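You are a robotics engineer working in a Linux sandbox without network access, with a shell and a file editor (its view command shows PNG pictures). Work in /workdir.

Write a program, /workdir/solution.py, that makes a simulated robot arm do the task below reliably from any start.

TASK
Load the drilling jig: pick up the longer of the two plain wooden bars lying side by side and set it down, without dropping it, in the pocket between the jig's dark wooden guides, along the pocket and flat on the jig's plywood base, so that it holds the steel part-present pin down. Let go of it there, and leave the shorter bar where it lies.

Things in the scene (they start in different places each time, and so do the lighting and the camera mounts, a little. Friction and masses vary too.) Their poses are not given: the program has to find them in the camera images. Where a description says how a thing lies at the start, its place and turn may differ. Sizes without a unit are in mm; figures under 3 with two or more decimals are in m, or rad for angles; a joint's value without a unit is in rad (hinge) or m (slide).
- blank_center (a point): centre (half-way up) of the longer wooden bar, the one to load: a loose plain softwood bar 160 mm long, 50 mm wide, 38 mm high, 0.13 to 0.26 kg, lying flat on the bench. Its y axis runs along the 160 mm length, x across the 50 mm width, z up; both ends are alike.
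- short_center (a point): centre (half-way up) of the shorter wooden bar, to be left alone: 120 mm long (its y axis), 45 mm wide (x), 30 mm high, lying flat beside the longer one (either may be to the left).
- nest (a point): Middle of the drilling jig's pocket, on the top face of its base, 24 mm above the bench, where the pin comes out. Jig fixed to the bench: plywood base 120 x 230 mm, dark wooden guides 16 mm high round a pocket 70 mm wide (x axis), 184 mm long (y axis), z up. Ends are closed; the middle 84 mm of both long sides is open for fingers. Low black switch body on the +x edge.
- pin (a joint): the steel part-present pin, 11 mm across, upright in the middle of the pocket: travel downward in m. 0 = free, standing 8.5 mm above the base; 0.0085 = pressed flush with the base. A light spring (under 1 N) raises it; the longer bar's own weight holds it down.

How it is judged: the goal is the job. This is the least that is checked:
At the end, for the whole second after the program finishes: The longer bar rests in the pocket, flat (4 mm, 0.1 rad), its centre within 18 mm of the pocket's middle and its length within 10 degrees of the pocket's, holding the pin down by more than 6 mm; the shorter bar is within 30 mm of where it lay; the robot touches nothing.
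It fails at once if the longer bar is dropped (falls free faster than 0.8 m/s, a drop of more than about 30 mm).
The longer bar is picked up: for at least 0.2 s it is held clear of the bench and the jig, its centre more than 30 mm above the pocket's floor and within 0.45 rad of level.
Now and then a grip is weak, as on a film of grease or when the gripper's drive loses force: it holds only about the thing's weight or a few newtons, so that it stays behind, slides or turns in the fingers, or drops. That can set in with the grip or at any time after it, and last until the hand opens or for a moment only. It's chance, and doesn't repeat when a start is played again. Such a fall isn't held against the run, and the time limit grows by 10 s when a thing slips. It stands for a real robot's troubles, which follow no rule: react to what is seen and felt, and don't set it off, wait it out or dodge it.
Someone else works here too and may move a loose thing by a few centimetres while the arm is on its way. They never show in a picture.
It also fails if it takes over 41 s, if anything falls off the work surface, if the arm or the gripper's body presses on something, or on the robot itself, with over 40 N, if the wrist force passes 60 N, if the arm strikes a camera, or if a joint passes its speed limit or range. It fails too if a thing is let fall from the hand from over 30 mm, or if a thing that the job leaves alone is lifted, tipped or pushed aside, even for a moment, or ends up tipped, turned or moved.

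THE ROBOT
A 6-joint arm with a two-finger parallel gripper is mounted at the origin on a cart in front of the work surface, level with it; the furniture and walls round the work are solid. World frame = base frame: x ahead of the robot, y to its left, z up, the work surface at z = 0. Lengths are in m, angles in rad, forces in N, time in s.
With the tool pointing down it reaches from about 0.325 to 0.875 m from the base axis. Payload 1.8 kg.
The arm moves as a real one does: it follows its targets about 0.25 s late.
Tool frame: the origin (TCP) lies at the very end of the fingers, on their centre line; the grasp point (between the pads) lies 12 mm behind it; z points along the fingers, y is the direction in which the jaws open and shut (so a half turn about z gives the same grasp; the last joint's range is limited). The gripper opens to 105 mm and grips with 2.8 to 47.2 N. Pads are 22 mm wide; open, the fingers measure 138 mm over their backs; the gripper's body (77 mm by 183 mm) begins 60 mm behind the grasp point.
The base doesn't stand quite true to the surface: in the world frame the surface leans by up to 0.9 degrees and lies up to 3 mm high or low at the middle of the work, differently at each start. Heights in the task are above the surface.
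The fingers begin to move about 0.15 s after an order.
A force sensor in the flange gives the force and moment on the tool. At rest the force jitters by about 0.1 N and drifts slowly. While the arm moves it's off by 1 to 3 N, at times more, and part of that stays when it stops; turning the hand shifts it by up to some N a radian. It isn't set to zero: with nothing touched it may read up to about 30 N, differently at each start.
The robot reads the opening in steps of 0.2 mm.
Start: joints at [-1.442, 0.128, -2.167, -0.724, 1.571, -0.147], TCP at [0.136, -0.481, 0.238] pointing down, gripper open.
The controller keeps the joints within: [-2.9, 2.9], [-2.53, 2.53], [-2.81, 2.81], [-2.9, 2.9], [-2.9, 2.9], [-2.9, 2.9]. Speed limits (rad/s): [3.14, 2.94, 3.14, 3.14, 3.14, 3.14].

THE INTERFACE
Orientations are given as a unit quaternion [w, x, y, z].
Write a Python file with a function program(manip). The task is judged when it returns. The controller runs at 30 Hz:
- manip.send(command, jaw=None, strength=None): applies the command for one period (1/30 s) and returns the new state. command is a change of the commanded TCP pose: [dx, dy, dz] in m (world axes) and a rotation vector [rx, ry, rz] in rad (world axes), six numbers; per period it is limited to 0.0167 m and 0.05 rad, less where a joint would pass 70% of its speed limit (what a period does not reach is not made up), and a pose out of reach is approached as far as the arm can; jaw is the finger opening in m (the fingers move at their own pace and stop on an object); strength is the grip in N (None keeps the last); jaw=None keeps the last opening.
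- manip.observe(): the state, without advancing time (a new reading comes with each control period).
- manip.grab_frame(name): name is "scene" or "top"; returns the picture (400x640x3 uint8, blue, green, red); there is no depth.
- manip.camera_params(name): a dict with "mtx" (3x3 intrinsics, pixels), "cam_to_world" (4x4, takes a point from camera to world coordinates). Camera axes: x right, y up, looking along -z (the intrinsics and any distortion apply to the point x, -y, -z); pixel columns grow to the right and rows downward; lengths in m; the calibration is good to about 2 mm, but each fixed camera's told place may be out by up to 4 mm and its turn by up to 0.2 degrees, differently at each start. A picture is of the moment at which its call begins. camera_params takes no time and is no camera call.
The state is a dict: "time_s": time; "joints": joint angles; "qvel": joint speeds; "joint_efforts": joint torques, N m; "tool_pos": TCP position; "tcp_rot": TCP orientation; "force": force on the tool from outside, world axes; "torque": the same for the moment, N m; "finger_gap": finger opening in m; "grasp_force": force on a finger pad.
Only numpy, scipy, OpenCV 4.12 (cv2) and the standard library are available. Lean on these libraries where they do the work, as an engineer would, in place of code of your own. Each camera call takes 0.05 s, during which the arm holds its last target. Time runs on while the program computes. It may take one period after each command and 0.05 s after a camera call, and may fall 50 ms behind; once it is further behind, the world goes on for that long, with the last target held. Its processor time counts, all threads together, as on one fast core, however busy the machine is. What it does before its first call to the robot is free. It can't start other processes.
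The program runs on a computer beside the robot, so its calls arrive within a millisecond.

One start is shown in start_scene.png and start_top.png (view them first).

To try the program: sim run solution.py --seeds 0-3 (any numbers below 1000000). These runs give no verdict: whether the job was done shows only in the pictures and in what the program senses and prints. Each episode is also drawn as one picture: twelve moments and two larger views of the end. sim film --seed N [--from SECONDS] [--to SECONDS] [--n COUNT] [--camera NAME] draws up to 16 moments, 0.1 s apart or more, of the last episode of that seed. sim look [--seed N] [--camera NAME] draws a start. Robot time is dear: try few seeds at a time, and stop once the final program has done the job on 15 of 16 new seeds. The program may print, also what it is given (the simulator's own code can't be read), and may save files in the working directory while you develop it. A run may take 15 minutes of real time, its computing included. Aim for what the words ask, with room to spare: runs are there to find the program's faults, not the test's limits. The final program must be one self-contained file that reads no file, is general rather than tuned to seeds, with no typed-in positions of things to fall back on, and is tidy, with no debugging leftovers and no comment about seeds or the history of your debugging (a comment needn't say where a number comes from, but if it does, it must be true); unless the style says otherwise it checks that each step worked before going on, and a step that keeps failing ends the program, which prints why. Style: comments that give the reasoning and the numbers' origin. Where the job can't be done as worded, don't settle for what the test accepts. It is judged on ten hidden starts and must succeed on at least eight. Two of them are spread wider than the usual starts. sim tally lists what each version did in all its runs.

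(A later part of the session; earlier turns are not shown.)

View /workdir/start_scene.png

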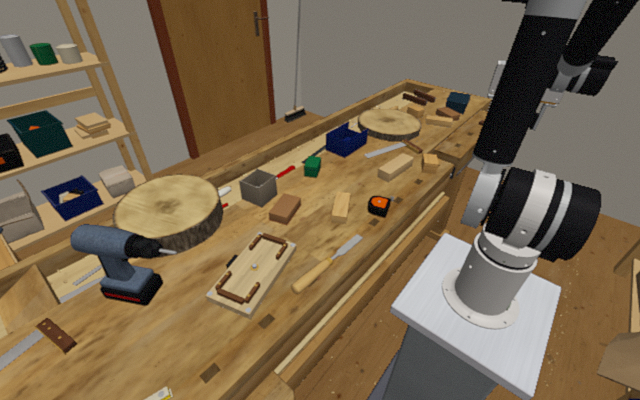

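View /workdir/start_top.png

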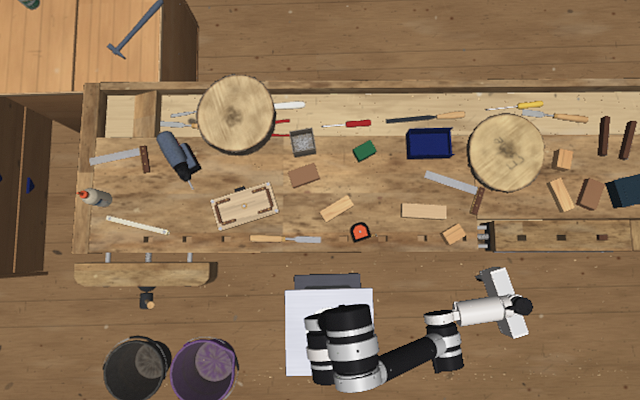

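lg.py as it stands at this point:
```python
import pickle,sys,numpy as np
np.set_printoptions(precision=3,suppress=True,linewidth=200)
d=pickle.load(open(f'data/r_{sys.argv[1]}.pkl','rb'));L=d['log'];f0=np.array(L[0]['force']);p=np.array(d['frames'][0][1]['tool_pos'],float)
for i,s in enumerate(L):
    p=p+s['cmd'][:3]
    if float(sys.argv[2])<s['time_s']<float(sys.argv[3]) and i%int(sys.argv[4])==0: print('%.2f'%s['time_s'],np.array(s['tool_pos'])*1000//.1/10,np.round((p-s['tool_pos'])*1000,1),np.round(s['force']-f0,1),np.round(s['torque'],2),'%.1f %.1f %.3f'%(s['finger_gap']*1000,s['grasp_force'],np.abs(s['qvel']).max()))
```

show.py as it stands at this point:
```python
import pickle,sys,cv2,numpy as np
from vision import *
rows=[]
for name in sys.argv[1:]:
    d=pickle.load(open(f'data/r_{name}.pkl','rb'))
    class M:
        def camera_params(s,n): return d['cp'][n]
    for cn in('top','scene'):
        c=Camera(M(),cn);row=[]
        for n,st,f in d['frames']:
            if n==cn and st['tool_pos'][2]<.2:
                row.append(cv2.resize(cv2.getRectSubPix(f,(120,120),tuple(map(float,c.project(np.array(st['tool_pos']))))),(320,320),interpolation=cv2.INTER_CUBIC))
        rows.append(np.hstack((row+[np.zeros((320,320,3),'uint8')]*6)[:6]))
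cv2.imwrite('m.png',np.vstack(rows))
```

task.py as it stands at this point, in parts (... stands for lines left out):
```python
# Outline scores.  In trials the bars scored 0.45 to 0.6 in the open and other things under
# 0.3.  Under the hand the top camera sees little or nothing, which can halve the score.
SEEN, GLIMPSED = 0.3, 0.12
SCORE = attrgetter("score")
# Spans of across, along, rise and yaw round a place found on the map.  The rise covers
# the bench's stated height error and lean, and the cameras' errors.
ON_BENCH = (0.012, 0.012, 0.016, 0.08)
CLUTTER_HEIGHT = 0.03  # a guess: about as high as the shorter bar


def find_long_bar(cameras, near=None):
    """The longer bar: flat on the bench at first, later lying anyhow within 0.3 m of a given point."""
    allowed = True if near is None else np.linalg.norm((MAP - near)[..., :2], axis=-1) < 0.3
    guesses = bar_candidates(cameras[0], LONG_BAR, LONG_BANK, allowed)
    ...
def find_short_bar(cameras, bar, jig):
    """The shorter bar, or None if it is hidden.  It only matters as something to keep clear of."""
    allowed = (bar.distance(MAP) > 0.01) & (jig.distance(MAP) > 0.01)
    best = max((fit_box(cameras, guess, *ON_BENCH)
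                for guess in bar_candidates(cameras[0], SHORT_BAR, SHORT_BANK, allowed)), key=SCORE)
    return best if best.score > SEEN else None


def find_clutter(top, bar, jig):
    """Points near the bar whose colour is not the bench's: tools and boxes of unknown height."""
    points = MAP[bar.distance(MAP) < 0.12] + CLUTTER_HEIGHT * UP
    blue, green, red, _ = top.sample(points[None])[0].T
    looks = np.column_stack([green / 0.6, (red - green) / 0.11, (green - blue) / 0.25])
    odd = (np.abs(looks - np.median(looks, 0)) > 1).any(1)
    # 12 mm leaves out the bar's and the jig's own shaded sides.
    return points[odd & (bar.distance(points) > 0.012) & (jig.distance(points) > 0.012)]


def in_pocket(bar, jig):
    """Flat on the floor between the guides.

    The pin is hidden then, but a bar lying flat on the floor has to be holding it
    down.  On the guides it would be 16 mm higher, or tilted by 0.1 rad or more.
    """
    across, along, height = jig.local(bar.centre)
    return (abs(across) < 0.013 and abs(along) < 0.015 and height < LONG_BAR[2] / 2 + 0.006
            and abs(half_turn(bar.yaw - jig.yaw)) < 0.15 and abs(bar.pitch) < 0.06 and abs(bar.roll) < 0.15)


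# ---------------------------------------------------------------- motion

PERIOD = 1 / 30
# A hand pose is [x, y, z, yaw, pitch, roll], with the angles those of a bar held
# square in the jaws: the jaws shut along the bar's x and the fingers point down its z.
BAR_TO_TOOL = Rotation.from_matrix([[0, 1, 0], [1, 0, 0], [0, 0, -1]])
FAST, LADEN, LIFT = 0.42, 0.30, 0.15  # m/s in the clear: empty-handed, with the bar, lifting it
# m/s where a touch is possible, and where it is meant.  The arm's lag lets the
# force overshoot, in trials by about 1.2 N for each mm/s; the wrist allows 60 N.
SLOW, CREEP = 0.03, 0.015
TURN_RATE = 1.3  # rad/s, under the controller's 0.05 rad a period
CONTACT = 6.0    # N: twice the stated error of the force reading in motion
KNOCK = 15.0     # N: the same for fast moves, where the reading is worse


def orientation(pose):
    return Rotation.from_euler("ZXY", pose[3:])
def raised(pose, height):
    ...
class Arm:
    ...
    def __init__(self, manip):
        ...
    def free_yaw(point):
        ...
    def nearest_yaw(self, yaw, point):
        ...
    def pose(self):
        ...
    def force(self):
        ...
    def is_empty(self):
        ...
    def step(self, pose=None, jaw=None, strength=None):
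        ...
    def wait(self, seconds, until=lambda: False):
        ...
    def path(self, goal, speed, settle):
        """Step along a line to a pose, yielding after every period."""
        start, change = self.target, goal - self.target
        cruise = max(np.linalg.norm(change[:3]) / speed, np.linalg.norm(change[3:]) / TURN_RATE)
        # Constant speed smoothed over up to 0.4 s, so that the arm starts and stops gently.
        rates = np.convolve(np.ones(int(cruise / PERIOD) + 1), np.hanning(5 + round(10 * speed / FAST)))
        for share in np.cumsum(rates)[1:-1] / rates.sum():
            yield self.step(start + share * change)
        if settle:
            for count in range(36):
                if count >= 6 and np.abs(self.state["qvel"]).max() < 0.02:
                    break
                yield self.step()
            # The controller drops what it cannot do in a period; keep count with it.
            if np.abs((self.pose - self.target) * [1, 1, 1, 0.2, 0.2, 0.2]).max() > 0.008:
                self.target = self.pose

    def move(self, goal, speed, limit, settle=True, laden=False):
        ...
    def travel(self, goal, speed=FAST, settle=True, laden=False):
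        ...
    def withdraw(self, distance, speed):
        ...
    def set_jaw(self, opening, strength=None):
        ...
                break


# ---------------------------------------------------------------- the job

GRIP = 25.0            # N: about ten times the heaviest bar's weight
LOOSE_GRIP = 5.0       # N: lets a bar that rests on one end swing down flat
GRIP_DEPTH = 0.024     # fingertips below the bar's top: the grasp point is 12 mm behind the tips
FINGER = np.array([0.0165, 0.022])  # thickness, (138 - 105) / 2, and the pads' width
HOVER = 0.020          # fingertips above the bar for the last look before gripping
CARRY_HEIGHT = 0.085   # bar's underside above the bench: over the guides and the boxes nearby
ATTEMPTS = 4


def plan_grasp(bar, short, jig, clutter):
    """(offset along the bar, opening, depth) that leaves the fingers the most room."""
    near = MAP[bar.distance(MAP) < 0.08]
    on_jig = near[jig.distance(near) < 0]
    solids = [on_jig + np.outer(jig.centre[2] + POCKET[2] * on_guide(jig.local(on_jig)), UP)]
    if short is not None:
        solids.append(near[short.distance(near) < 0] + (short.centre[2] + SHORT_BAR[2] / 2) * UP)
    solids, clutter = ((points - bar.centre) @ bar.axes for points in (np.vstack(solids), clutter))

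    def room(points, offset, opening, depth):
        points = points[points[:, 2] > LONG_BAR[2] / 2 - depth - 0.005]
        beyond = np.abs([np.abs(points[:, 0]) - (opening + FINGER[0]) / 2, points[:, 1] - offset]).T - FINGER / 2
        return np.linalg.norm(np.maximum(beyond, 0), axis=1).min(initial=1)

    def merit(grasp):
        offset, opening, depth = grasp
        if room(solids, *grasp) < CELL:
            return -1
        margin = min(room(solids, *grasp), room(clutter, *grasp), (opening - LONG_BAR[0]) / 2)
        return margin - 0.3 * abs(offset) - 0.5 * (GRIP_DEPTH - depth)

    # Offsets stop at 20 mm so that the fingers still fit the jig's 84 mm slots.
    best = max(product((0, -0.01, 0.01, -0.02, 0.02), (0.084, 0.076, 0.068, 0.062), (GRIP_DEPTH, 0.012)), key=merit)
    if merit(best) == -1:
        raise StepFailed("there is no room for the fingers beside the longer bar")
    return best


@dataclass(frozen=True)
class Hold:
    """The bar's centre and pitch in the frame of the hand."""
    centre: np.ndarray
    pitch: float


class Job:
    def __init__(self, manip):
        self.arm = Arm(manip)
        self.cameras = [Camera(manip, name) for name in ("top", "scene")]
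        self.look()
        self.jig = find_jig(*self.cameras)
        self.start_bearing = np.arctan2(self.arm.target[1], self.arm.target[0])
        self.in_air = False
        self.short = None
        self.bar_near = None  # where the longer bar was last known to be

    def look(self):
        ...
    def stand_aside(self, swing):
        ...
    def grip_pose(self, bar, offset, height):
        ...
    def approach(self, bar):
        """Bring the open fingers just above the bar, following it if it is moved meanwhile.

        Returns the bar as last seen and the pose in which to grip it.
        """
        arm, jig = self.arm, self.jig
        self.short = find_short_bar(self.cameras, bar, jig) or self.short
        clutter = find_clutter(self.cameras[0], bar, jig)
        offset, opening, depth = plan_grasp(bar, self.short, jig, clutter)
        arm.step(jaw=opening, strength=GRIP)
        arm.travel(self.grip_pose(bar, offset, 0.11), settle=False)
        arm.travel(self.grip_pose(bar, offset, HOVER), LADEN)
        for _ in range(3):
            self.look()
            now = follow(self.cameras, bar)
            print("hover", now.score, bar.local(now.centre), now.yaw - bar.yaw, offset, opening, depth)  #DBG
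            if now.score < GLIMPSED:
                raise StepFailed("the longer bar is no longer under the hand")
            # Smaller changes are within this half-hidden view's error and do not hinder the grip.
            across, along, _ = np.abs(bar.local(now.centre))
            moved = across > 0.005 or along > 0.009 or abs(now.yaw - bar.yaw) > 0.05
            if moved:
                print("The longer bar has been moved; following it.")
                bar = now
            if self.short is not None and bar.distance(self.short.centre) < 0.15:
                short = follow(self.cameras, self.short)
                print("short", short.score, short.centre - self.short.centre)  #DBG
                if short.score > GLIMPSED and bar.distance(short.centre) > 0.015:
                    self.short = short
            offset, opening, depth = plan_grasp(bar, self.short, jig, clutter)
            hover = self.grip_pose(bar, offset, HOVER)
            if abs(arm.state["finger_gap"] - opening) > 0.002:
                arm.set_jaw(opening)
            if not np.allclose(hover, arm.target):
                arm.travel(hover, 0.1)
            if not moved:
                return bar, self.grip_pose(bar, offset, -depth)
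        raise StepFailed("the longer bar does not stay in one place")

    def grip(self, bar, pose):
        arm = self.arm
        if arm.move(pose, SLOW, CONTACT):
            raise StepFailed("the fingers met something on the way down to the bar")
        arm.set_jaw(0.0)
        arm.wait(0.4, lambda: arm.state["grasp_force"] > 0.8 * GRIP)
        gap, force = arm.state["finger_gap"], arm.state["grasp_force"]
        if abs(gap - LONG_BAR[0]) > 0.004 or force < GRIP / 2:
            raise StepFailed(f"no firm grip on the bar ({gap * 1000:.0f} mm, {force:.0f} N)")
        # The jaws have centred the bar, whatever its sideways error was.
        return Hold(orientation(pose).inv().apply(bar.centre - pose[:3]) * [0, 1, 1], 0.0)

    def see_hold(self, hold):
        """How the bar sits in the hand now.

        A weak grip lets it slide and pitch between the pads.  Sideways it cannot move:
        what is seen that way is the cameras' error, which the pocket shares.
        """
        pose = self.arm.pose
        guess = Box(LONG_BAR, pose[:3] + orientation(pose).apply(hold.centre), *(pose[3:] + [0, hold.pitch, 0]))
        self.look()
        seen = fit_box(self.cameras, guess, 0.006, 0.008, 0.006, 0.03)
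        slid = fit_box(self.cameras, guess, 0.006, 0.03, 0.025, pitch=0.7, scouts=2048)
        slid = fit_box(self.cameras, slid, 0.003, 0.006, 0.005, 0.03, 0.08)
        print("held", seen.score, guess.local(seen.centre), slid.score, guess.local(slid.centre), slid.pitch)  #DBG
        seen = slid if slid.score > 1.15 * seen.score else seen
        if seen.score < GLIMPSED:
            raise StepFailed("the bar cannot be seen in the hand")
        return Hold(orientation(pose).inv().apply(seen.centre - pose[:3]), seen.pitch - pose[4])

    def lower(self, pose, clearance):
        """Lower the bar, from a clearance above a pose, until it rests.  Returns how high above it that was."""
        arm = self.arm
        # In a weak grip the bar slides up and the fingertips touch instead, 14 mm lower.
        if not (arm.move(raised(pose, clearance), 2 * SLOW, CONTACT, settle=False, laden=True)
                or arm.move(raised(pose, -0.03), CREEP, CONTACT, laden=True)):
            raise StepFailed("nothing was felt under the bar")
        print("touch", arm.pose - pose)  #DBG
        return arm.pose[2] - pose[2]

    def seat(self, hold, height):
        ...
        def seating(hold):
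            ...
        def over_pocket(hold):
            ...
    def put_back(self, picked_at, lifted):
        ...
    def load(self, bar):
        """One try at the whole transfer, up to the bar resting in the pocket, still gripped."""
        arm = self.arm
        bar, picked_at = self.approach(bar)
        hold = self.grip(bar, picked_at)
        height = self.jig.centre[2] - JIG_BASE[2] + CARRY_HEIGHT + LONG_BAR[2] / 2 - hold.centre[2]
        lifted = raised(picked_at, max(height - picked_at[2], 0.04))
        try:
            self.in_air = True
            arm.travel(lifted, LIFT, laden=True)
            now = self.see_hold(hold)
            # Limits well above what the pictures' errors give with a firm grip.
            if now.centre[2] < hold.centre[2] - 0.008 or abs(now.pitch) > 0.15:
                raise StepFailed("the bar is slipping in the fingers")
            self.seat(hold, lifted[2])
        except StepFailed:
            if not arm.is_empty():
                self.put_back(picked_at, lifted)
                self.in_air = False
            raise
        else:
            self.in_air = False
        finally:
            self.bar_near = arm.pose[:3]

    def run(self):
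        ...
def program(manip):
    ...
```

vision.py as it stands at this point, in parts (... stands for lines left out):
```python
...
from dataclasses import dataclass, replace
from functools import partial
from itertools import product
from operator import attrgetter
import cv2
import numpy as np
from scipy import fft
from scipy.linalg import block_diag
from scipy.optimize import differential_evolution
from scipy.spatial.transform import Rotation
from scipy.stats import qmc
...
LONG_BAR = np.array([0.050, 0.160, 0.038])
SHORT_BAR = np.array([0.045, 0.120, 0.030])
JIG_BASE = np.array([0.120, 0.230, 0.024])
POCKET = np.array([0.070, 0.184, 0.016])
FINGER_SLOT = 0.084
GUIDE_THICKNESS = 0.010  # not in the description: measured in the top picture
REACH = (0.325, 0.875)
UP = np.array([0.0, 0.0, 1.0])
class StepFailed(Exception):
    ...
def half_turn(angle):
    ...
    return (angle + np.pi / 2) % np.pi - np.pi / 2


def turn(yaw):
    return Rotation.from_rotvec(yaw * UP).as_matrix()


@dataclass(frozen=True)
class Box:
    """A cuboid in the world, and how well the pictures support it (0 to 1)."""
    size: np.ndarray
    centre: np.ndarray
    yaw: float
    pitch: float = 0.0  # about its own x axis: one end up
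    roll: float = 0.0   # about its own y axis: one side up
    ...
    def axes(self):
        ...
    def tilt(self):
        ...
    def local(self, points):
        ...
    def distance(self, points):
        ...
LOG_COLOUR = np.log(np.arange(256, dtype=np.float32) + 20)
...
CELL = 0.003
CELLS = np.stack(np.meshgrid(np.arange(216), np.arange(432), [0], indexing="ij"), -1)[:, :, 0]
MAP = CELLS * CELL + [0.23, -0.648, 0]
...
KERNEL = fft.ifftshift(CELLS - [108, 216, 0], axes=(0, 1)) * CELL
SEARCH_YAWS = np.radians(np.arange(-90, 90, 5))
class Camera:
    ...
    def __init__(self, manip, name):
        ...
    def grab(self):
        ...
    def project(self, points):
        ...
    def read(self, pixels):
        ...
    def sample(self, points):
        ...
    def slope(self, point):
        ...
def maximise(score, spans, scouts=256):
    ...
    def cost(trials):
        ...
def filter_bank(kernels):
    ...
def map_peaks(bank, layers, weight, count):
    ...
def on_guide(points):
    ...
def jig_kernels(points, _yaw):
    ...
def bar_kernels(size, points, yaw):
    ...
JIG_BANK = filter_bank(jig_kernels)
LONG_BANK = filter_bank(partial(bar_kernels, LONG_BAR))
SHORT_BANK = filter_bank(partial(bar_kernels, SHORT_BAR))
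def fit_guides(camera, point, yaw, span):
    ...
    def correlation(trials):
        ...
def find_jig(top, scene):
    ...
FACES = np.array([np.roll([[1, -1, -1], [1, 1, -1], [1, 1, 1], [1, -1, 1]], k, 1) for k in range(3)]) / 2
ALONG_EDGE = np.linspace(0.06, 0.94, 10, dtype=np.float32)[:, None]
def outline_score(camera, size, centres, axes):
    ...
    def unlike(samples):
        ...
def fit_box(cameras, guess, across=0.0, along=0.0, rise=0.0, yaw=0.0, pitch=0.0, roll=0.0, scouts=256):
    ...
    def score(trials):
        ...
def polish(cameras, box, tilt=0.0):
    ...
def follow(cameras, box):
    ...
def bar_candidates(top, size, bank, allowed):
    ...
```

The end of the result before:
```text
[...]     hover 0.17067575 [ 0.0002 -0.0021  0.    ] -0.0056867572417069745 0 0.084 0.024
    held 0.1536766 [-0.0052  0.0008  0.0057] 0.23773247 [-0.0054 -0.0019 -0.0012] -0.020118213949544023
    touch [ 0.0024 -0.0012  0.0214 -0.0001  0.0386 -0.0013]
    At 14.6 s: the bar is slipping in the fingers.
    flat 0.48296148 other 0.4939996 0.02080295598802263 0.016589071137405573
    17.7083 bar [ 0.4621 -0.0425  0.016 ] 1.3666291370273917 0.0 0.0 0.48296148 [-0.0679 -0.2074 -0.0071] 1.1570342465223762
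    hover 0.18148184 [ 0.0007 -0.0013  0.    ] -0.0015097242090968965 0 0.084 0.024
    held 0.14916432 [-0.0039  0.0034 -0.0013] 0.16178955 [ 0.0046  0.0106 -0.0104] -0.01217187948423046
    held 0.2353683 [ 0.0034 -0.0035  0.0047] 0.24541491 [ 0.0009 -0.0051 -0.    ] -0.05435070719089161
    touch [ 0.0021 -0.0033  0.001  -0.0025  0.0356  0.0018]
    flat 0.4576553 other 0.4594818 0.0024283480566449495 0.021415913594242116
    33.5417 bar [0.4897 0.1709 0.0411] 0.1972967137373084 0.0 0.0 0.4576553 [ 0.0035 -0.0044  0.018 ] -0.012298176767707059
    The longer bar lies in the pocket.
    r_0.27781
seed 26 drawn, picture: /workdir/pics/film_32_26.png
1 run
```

```bash
cd /workdir; python3 lg.py 0.28565 5.4 6.4 1;python3 lg.py 0.28565 12.9 13.6 1; python3 show.py 0.28565 0.27927 0.27781
```

View /workdir/m.png

View /workdir/pics/film_26_20.png

```text
5.41 [ 367.6 -181.9   46.1] [ 0.6  0.1 -7.5] [ 5.5 -1.9  0.8] [ 0.01 -0.08 -0.16] 84.1 0.0 0.140
5.44 [ 367.5 -181.9   45.1] [ 0.7  0.  -7.5] [ 5.5 -1.9  0.9] [-0.01 -0.09 -0.17] 84.1 0.0 0.140
5.47 [ 367.4 -181.8   44.1] [ 0.8 -0.1 -7.5] [ 4.9 -1.5  1. ] [ 0.   -0.08 -0.17] 84.1 0.0 0.141
5.51 [ 367.3 -181.7   43.2] [ 0.9 -0.1 -7.5] [ 5.6 -1.9  0.5] [ 0.   -0.09 -0.18] 84.1 0.0 0.141
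5.54 [ 367.2 -181.7   42.2] [ 1.  -0.2 -7.5] [ 5.5 -1.3  1. ] [ 0.02 -0.06 -0.17] 84.1 0.0 0.143
5.58 [ 367.1 -181.6   41.2] [ 1.1 -0.3 -7.5] [ 5.7 -1.5  1.1] [-0.   -0.06 -0.16] 84.1 0.0 0.143
5.61 [ 367.  -181.5   40.2] [ 1.2 -0.4 -7.4] [ 5.4 -1.2  1.1] [ 0.01 -0.09 -0.15] 84.1 0.0 0.141
5.64 [ 366.9 -181.4   39.2] [ 1.3 -0.5 -7.4] [ 5.6 -1.2  1.4] [-0.   -0.09 -0.19] 84.1 0.0 0.141
5.67 [ 366.8 -181.3   38.2] [ 1.5 -0.6 -7.4] [ 5.2 -1.4  1. ] [ 0.   -0.1  -0.17] 84.1 0.0 0.140
5.71 [ 366.6 -181.2   37.2] [ 1.6 -0.7 -7.3] [ 4.7 -1.1  0.5] [ 0.01 -0.1  -0.17] 84.1 0.0 0.142
5.74 [ 366.5 -181.1   36.1] [ 1.7 -0.8 -7.3] [ 5.3 -1.5  0.8] [-0.   -0.09 -0.16] 84.1 0.0 0.142
5.78 [ 366.3 -181.    35.1] [ 1.9 -0.9 -7.3] [ 5.  -1.3  1.2] [ 0.01 -0.08 -0.16] 84.1 0.0 0.143
5.81 [ 366.2 -180.9   34.1] [ 2.1 -1.  -7.2] [ 5.3 -1.4  0.3] [-0.   -0.1  -0.15] 84.1 0.0 0.141
5.84 [ 366.2 -180.9   33.1] [ 2.  -1.  -7.2] [ 5.6 -1.9  0.5] [-0.01 -0.08 -0.18] 84.1 0.0 0.140
5.88 [ 366.6 -181.2   32.5] [ 1.7 -0.6 -7.6] [-1.5  1.7 26.2] [ 1.46  2.37 -0.08] 84.1 13.2 0.215
5.91 [ 367.5 -182.    32.7] [-1.   0.7  7.8] [ 0.4  3.6 34.4] [ 2.01  2.36 -0.15] 84.1 17.0 0.261
5.94 [ 368.4 -182.6   32.9] [-1.9  1.4  7.6] [-1.9  4.5 46.9] [ 2.59  3.19 -0.14] 84.1 23.2 0.178
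5.97 [ 368.7 -182.9   32.9] [-2.1  1.6  7.6] [-5.1  5.  57. ] [ 2.98  4.33 -0.04] 84.1 28.3 0.002
6.01 [ 368.7 -182.9   33. ] [-2.1  1.6  7.5] [-3.9  4.1 41.8] [ 2.36  3.38 -0.06] 84.1 20.8 0.028
6.04 [ 368.7 -182.8   33.1] [-2.2  1.6  7.4] [ 5.8  1.  19.6] [ 1.06  0.65 -0.27] 84.1 9.7 0.151
6.08 [ 368.3 -182.5   33.1] [-1.7  1.3  7.4] [ 7.3 -2.6  7. ] [-0.05 -0.15 -0.18] 84.1 3.2 0.213
6.11 [ 367.5 -182.1   33.1] [-0.9  0.9  7.4] [ 5.4 -0.7 -0. ] [ 0.   -0.09 -0.16] 84.1 0.0 0.229
6.14 [ 367.2 -181.9   33.4] [-0.6  0.7  7.1] [ 5.7 -1.4  0.3] [ 0.02 -0.09 -0.16] 84.1 0.0 0.152
6.17 [ 367.1 -182.    34.1] [-0.6  0.7  6.5] [ 5.5 -1.5  0.4] [ 0.   -0.1  -0.19] 84.1 0.0 0.125
6.21 [ 367.2 -182.    34.9] [-0.6  0.8  6.4] [ 5.7 -1.5  0.6] [-0.01 -0.09 -0.17] 84.1 0.0 0.121
6.24 [ 367.3 -182.1   35.7] [-0.7  0.9  7.3] [ 5.6 -1.   0.9] [ 0.01 -0.1  -0.15] 84.1 0.0 0.111
6.28 [ 367.4 -182.2   36.5] [-0.8  1.   9.8] [ 5.2 -0.9  0.4] [ 0.01 -0.09 -0.18] 84.1 0.0 0.108
6.31 [ 367.4 -182.3   37.2] [-0.8  1.  14. ] [ 5.5 -1.1  0.4] [-0.01 -0.1  -0.16] 84.1 0.0 0.116
6.34 [ 367.4 -182.3   37.9] [-0.8  1.1 20. ] [ 5.  -1.4  0.1] [-0.01 -0.09 -0.15] 84.1 0.0 0.163
6.38 [ 367.3 -182.2   38.8] [-0.6  1.  27.4] [ 5.7 -1.  -0.1] [-0.02 -0.11 -0.18] 84.1 0.0 0.240
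12.91 [ 370.3 -182.6   43.4] [ 0.5 -0.1 -5.6] [ 5.  -1.3  1. ] [ 0.02 -0.09 -0.18] 84.1 0.0 0.143
12.94 [ 370.2 -182.5   42.4] [ 0.6 -0.2 -5.6] [ 5.1 -1.2  0.8] [-0.   -0.1  -0.17] 84.1 0.0 0.141
12.97 [ 370.1 -182.4   41.4] [ 0.7 -0.3 -5.6] [ 5.  -1.1  0.9] [ 0.   -0.08 -0.15] 84.1 0.0 0.143
13.01 [ 369.9 -182.3   40.4] [ 0.9 -0.3 -5.6] [ 5.3 -0.9  1. ] [ 0.   -0.1  -0.17] 84.1 0.0 0.142
13.04 [ 369.8 -182.2   39.4] [ 1.  -0.4 -5.6] [ 5.6 -0.9  0.7] [-0.   -0.09 -0.16] 84.1 0.0 0.144
13.07 [ 369.7 -182.1   38.4] [ 1.1 -0.5 -5.5] [ 5.3 -1.1  1.1] [ 0.01 -0.09 -0.17] 84.1 0.0 0.143
13.11 [ 369.6 -182.1   37.3] [ 1.2 -0.6 -5.5] [ 5.1 -1.1  0.7] [ 0.   -0.08 -0.16] 84.1 0.0 0.143
13.14 [ 369.4 -181.9   36.3] [ 1.4 -0.7 -5.5] [ 4.8 -1.2  0.7] [ 0.   -0.08 -0.15] 84.1 0.0 0.143
13.18 [ 369.3 -181.8   35.3] [ 1.5 -0.8 -5.5] [ 5.5 -1.1  0.5] [-0.01 -0.09 -0.17] 84.1 0.0 0.144
13.21 [ 369.1 -181.7   34.2] [ 1.7 -1.  -5.4] [ 5.  -1.1  0.6] [ 0.   -0.08 -0.17] 84.1 0.0 0.143
13.24 [ 369.  -181.7   33.2] [ 1.7 -1.  -5.4] [ 5.2 -1.1  0.7] [ 0.03 -0.07 -0.17] 84.1 0.0 0.144
13.28 [ 369.4 -182.    32.5] [ 1.4 -0.6 -5.7] [-1.7  1.9 26. ] [ 1.32  2.39 -0.03] 84.1 13.2 0.217
13.31 [ 370.3 -182.8   32.7] [-1.   0.8  7.8] [-1.2  3.6 35.4] [ 1.97  2.65 -0.09] 84.1 17.3 0.259
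13.34 [ 371.2 -183.5   32.9] [-1.9  1.4  7.6] [-2.6  4.9 48.1] [ 2.63  3.42 -0.14] 84.1 23.7 0.182
13.38 [ 371.5 -183.7   32.9] [-2.1  1.7  7.6] [-6.1  5.1 57.4] [ 2.85  4.51 -0.02] 84.1 28.5 0.004
13.41 [ 371.5 -183.7   33. ] [-2.1  1.7  7.5] [-4.6  4.4 42.9] [ 2.27  3.62 -0.05] 84.1 21.2 0.027
13.44 [ 371.5 -183.6   33.1] [-2.2  1.6  7.4] [ 4.9  2.  20.5] [ 1.21  0.9  -0.32] 84.1 10.0 0.156
13.47 [ 371.1 -183.4   33.2] [-1.8  1.3  7.4] [ 7.9 -1.5  8.3] [ 0.14 -0.19 -0.2 ] 84.1 3.7 0.200
13.51 [ 370.4 -182.9   33.1] [-1.1  0.8  7.4] [ 5.2 -0.7  0.2] [ 0.02 -0.09 -0.15] 84.1 0.0 0.230
13.54 [ 370.1 -182.6   33.4] [-0.7  0.6  7.1] [ 5.3 -1.   0.2] [ 0.02 -0.07 -0.16] 84.1 0.0 0.155
13.57 [ 370.1 -182.6   34.1] [-0.7  0.6  6.6] [ 5.1 -0.9  0.1] [-0.01 -0.08 -0.16] 84.1 0.0 0.125
```

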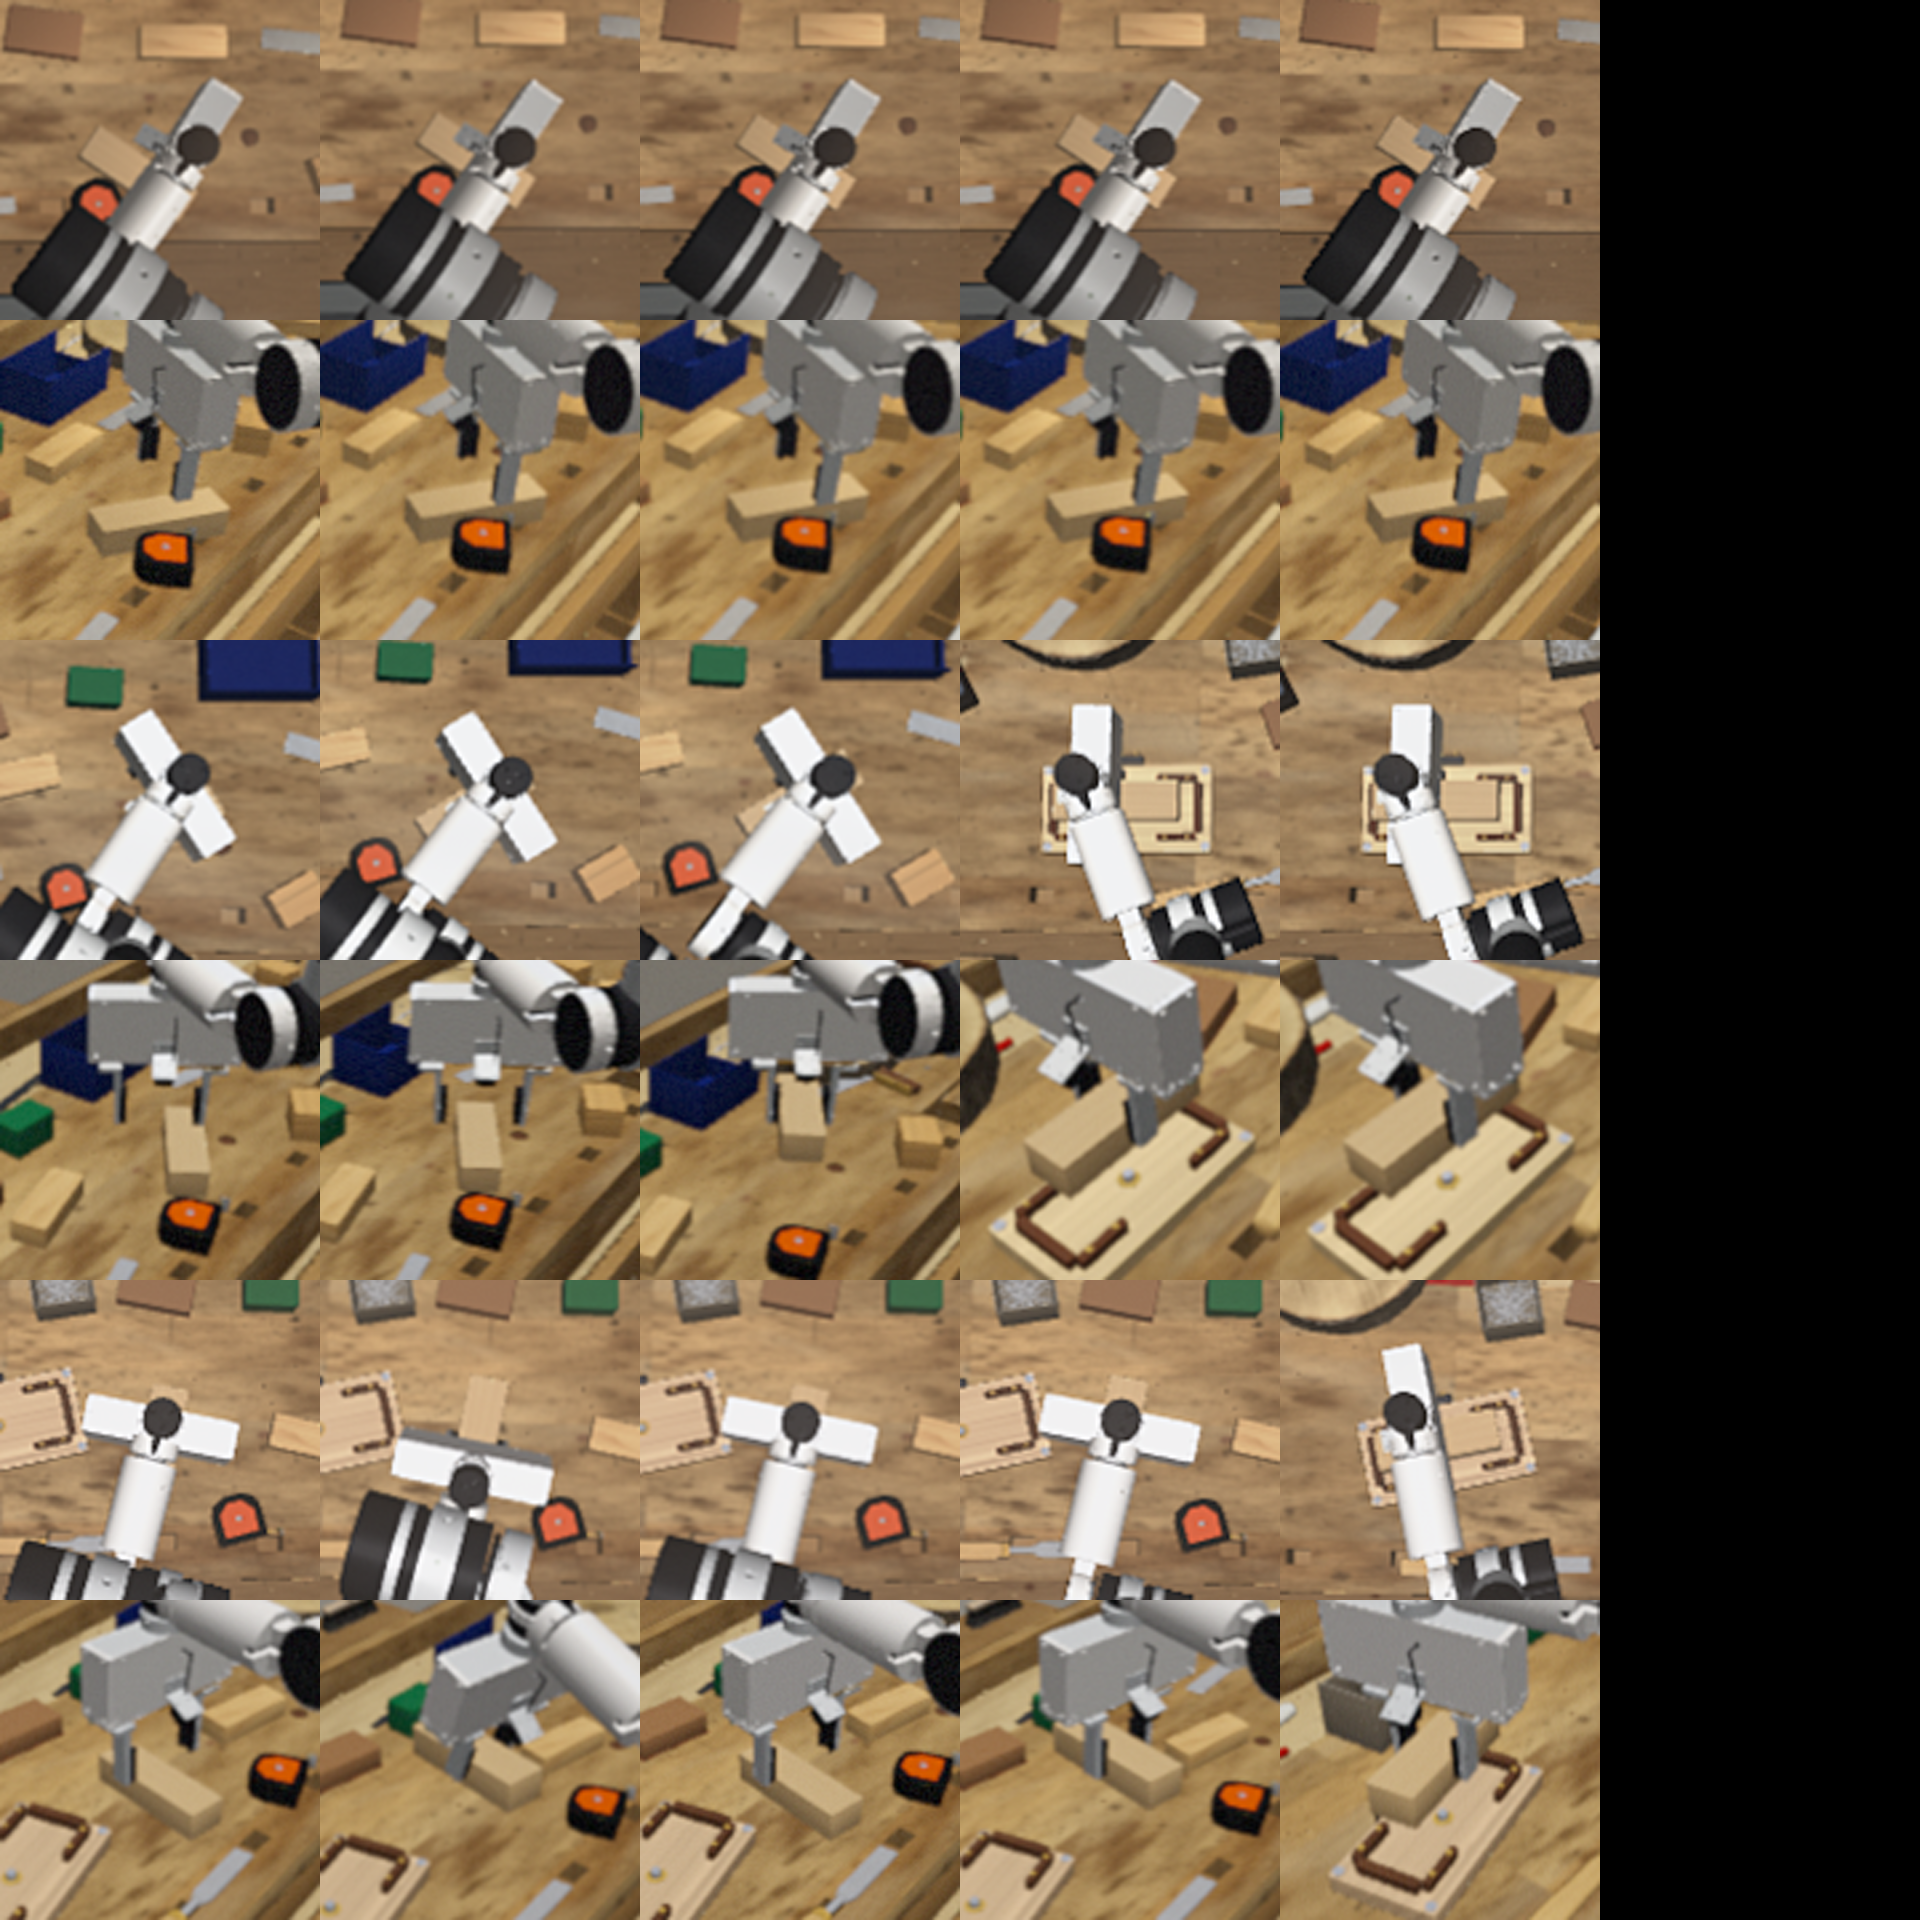

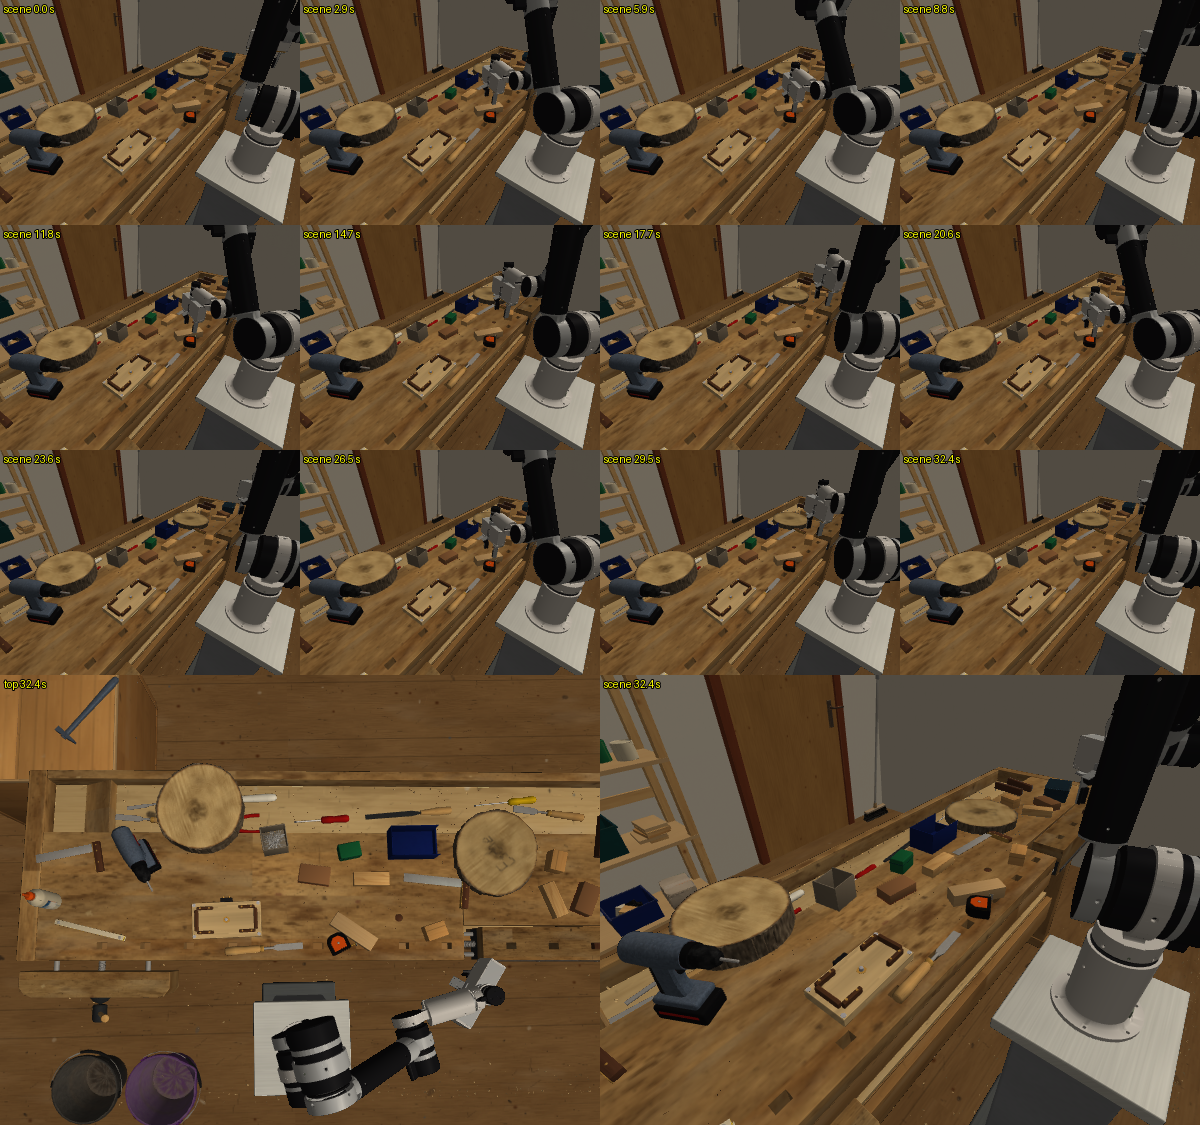

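```bash
cd /workdir; python3 - <<'E'
def rep(a,b):
    global t
    assert a in t,a
    t=t.replace(a,b)
t=open('task.py').read()
a=t.index("def find_clutter");b=t.index("def in_pocket")
t=t[:a]+'''def find_clutter(top, bar, jig):
    """Map points near the bar that are covered by tools and boxes, told from the bench by colour."""
    points = MAP + CLUTTER_HEIGHT * UP
    near = bar.distance(MAP) < 0.13
    blue, green, red, _ = np.moveaxis(top.sample(points), -1, 0)
    light, redness, yellowness = (layer - np.median(layer[near]) for layer in (green, red - green, green - blue))
    odd = (light < -0.55) | (np.abs(redness) > 0.09) | (np.abs(yellowness) > 0.22)
    # Light grey is a saw's or a chisel's blade, which lies below the fingertips.
    odd &= ~((light > 0) & (redness < 0) & (yellowness < 0))
    odd &= (bar.distance(MAP) > CELL) & (jig.distance(MAP) > CELL)
    # Whatever is under 27 mm across is a knot, a dog hole or a shaded side.
    odd = cv2.morphologyEx(np.uint8(odd), cv2.MORPH_CLOSE, np.ones((3, 3)))
    odd = cv2.morphologyEx(odd, cv2.MORPH_OPEN, cv2.getStructuringElement(cv2.MORPH_ELLIPSE, (9, 9)))
    return points[near & (odd > 0)]


'''+t[b:]
rep("CLUTTER_HEIGHT = 0.03  # a guess: about as high as the shorter bar","CLUTTER_HEIGHT = 0.035  # typical: the tape measure was felt at 33 mm")
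a=t.index("def plan_grasp");b=t.index("@dataclass(frozen=True)\nclass Hold")
t=t[:a]+'''def plan_grasp(bar, short, jig, clutter):
    """(offset along the bar, opening, depth): central and deep, as far as the fingers find room."""
    near = MAP[bar.distance(MAP) < 0.08]
    on_jig = near[jig.distance(near) < 0]
    solids = [on_jig + np.outer(jig.centre[2] + POCKET[2] * on_guide(jig.local(on_jig)), UP)]
    if short is not None:
        solids.append(near[short.distance(near) < 0] + (short.centre[2] + SHORT_BAR[2] / 2) * UP)
    solids, clutter = ((points - bar.centre) @ bar.axes for points in (np.vstack(solids), clutter))

    def gaps(points, offset, opening, depth):
        """Distances to the nearer finger, of the points that reach to within 5 mm of its tip's height."""
        points = points[points[:, 2] > LONG_BAR[2] / 2 - depth - 0.005]
        beyond = np.abs([np.abs(points[:, 0]) - (opening + FINGER[0]) / 2, points[:, 1] - offset]).T - FINGER / 2
        return np.linalg.norm(np.maximum(beyond, 0), axis=1)

    def risk(grasp):
        offset, opening, depth = grasp
        to_solid, to_clutter = gaps(solids, *grasp).min(initial=1), gaps(clutter, *grasp)
        if to_solid < CELL:
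            return np.inf
        # Clutter is only a guess from colour, so it weighs heavily but forbids nothing.
        room = np.clip(min(to_solid, to_clutter.min(initial=1)), 0.002, (opening - LONG_BAR[0]) / 2)
        # Room equal to the cameras' error, about 4 mm, weighs like gripping at the bar's very end.
        return (0.004 / room + 0.1 * np.sum(to_clutter == 0)
                + abs(offset) / (LONG_BAR[1] / 2) + 0.5 * (1 - depth / GRIP_DEPTHS[0]))

    # Over 25 mm off centre the fingers miss the jig's 84 mm slots, so they must stay above the guides.
    grasps = [(offset, opening, depth) for offset, opening, depth
              in product(np.arange(-6, 7) * 0.008, (0.084, 0.076, 0.068, 0.062), GRIP_DEPTHS)
              if abs(offset) < 0.025 or depth < LONG_BAR[2] - POCKET[2]]
    best = min(grasps, key=risk)
    if np.isinf(risk(best)):
        raise StepFailed("there is no room for the fingers beside the longer bar")
    return best


'''+t[b:]
rep("GRIP_DEPTH = 0.024     # fingertips below the bar's top: the grasp point is 12 mm behind the tips",
"# Fingertips below the bar's top.  24 mm puts the grasp point, 12 mm behind the tips, above the\n# centre of mass and leaves 14 mm to the bench.\nGRIP_DEPTHS = (0.024, 0.018, 0.012)")
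rep('''# force overshoot, in trials by about 1.2 N for each mm/s; the wrist allows 60 N.
SLOW, CREEP = 0.03, 0.015
TURN_RATE = 1.3  # rad/s, under the controller's 0.05 rad a period''','''# force overshoot, in trials by up to 1.7 N for each mm/s; the wrist allows 60 N.
SLOW, CREEP = 0.02, 0.015
# rad/s of yaw, pitch and roll.  Tilting swings the whole wrist round the fingertips, so it is slower.
TURN_RATES = np.array([1.1, 0.6, 0.6])''')
rep("np.linalg.norm(change[3:]) / TURN_RATE)","np.linalg.norm(change[3:] / TURN_RATES))")
a=t.index("        if settle:\n");b=t.index("    def move(")
t=t[:a]+'''        if not settle:
            return
        for count in range(40):
            yield self.step()
            error, pace = np.abs(self.pose - self.target), np.abs(self.state["qvel"]).max()
            if error[:3].max() < 0.003 and error[3:].max() < 0.012 and pace < 0.025:
                return
            if count > 15 and pace < 0.005:
                break
        # At rest but not there: the controller has dropped what it could not do in a period.
        self.target = self.pose

'''+t[b:]
rep("arm.move(raised(pose, clearance), 2 * SLOW,","arm.move(raised(pose, clearance), LOWER,")
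rep("FAST, LADEN, LIFT = 0.42, 0.30, 0.15  # m/s in the clear: empty-handed, with the bar, lifting it","# m/s in the clear: empty-handed, and carrying, lifting and lowering the bar.\nFAST, LADEN, LIFT, LOWER = 0.42, 0.30, 0.15, 0.06")
rep('''        clutter = find_clutter(self.cameras[0], bar, jig)
''','''        clutter = np.vstack([find_clutter(self.cameras[0], bar, jig), *self.bumps])
''')
rep('''        if arm.move(pose, SLOW, CONTACT):
''','''        if arm.move(pose, SLOW, CONTACT):
            # Something that the colours did not show: keep the fingers off these two spots from now on.
            reach = orientation(pose).apply([(arm.state["finger_gap"] + FINGER[0]) / 2, 0, 0])
            self.bumps += [arm.pose[:3] + reach, arm.pose[:3] - reach]
''')
rep("        self.in_air = False\n        self.short = None\n","        self.in_air = False\n        self.lost_sight = False\n        self.bumps = []\n        self.short = None\n")
rep('''            if now.score < GLIMPSED:
                raise StepFailed("the longer bar is no longer under the hand")
''','''            if now.score < GLIMPSED:
                if not self.lost_sight:
                    self.lost_sight = True
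                    raise StepFailed("the longer bar is not to be seen under the hand")
                now = bar  # a fresh survey has placed it, so it is the hand that hides it: go by feel
''')
rep('''            raise StepFailed("the bar cannot be seen in the hand")
''','''            return hold  # hidden; the fingers' opening still tells that it is there
''')
rep('''            # Limits well above what the pictures' errors give with a firm grip.
            if now.centre[2] < hold.centre[2] - 0.008 or abs(now.pitch) > 0.15:
''','''            # With a firm grip the pictures' errors reached about 10 mm and 0.1 rad in trials.
            if now.centre[2] < hold.centre[2] - 0.012 or abs(now.pitch) > 0.25 or arm.state["grasp_force"] < 0.7 * GRIP:
''')
open('task.py','w').write(t)
E
cat > cl.py <<'E'
import pickle,sys,time,glob
exec(open('vision.py').read()+open('task.py').read())
np.set_printoptions(precision=3,suppress=True,linewidth=200)
out=[]
for f in sorted(glob.glob('data/r_*')):
    d=pickle.load(open(f,'rb'));F=d['frames']
    class M:
        i=0
        def camera_params(s,n): return d['cp'][n]
        def grab_frame(s,n): return F[s.i+(n=='scene')][2]
    m=M();cams=[Camera(m,n) for n in('top','scene')];[c.grab() for c in cams]
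    jig=find_jig(*cams);bar=find_long_bar(cams);sh=find_short_bar(cams,bar,jig);t=time.time();cl=find_clutter(cams[0],bar,jig)
    m.i=2;[c.grab() for c in cams];b=follow(cams,bar);t=time.time();g=plan_grasp(b,sh,jig,cl);print(f,np.array(g),sh is not None,round(time.time()-t,2))
    im=cv2.resize(F[0][2],None,fx=3,fy=3,interpolation=cv2.INTER_CUBIC)
    for p in cams[0].project(cl): cv2.circle(im,tuple(np.int32(p*3+1)),0,(255,0,255))
    for s in(1,-1): cv2.circle(im,tuple(np.int32(cams[0].project(b.centre+b.axes@[s*(g[1]+.0165)/2,g[0],.019])*3+1)),8,(255,255,0))
    out.append(cv2.getRectSubPix(im,(320,320),tuple(map(float,cams[0].project(bar.centre)*3))))
out+=[out[0]*0]*(-len(out)%6)
cv2.imwrite('m.png',np.vstack([np.hstack(out[i:i+6]) for i in range(0,len(out),6)]))
E
OMP_NUM_THREADS=1 python3 cl.py
```

View /workdir/m.png

```text
data/r_0.25904.pkl [0.    0.084 0.024] True 0.02
data/r_0.26031.pkl [0.    0.084 0.024] True 0.05
data/r_0.26272.pkl [0.    0.084 0.024] True 0.02
data/r_0.26829.pkl [0.    0.084 0.024] True 0.04
data/r_0.26893.pkl [0.    0.084 0.024] True 0.03
data/r_0.26977.pkl [0.    0.084 0.024] True 0.04
data/r_0.27065.pkl [0.    0.068 0.024] True 0.02
data/r_0.27116.pkl [0.    0.084 0.024] True 0.02
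data/r_0.27457.pkl [0.    0.084 0.024] True 0.02
data/r_0.27704.pkl [0.    0.084 0.024] True 0.02
data/r_0.27781.pkl [0.    0.084 0.024] True 0.02
data/r_0.27927.pkl [0.    0.084 0.024] True 0.02
data/r_0.28010.pkl [0.    0.084 0.024] True 0.02
data/r_0.28451.pkl [0.    0.084 0.024] True 0.03
data/r_0.28565.pkl [-0.04   0.084  0.018] True 0.04
data/r_0.29241.pkl [0.    0.076 0.024] True 0.04
data/r_0.29428.pkl [0.    0.084 0.024] True 0.03
data/r_0.29498.pkl [0.    0.084 0.024] True 0.03
data/r_0.29857.pkl [0.    0.068 0.024] True 0.04
data/r_0.30706.pkl [0.    0.084 0.024] True 0.02
data/r_0.30828.pkl [0.    0.084 0.024] True 0.02
data/r_0.30952.pkl [0.    0.084 0.024] True 0.03
data/r_0.31371.pkl [0.    0.084 0.024] True 0.03
data/r_0.31484.pkl [0.    0.084 0.024] True 0.03
```

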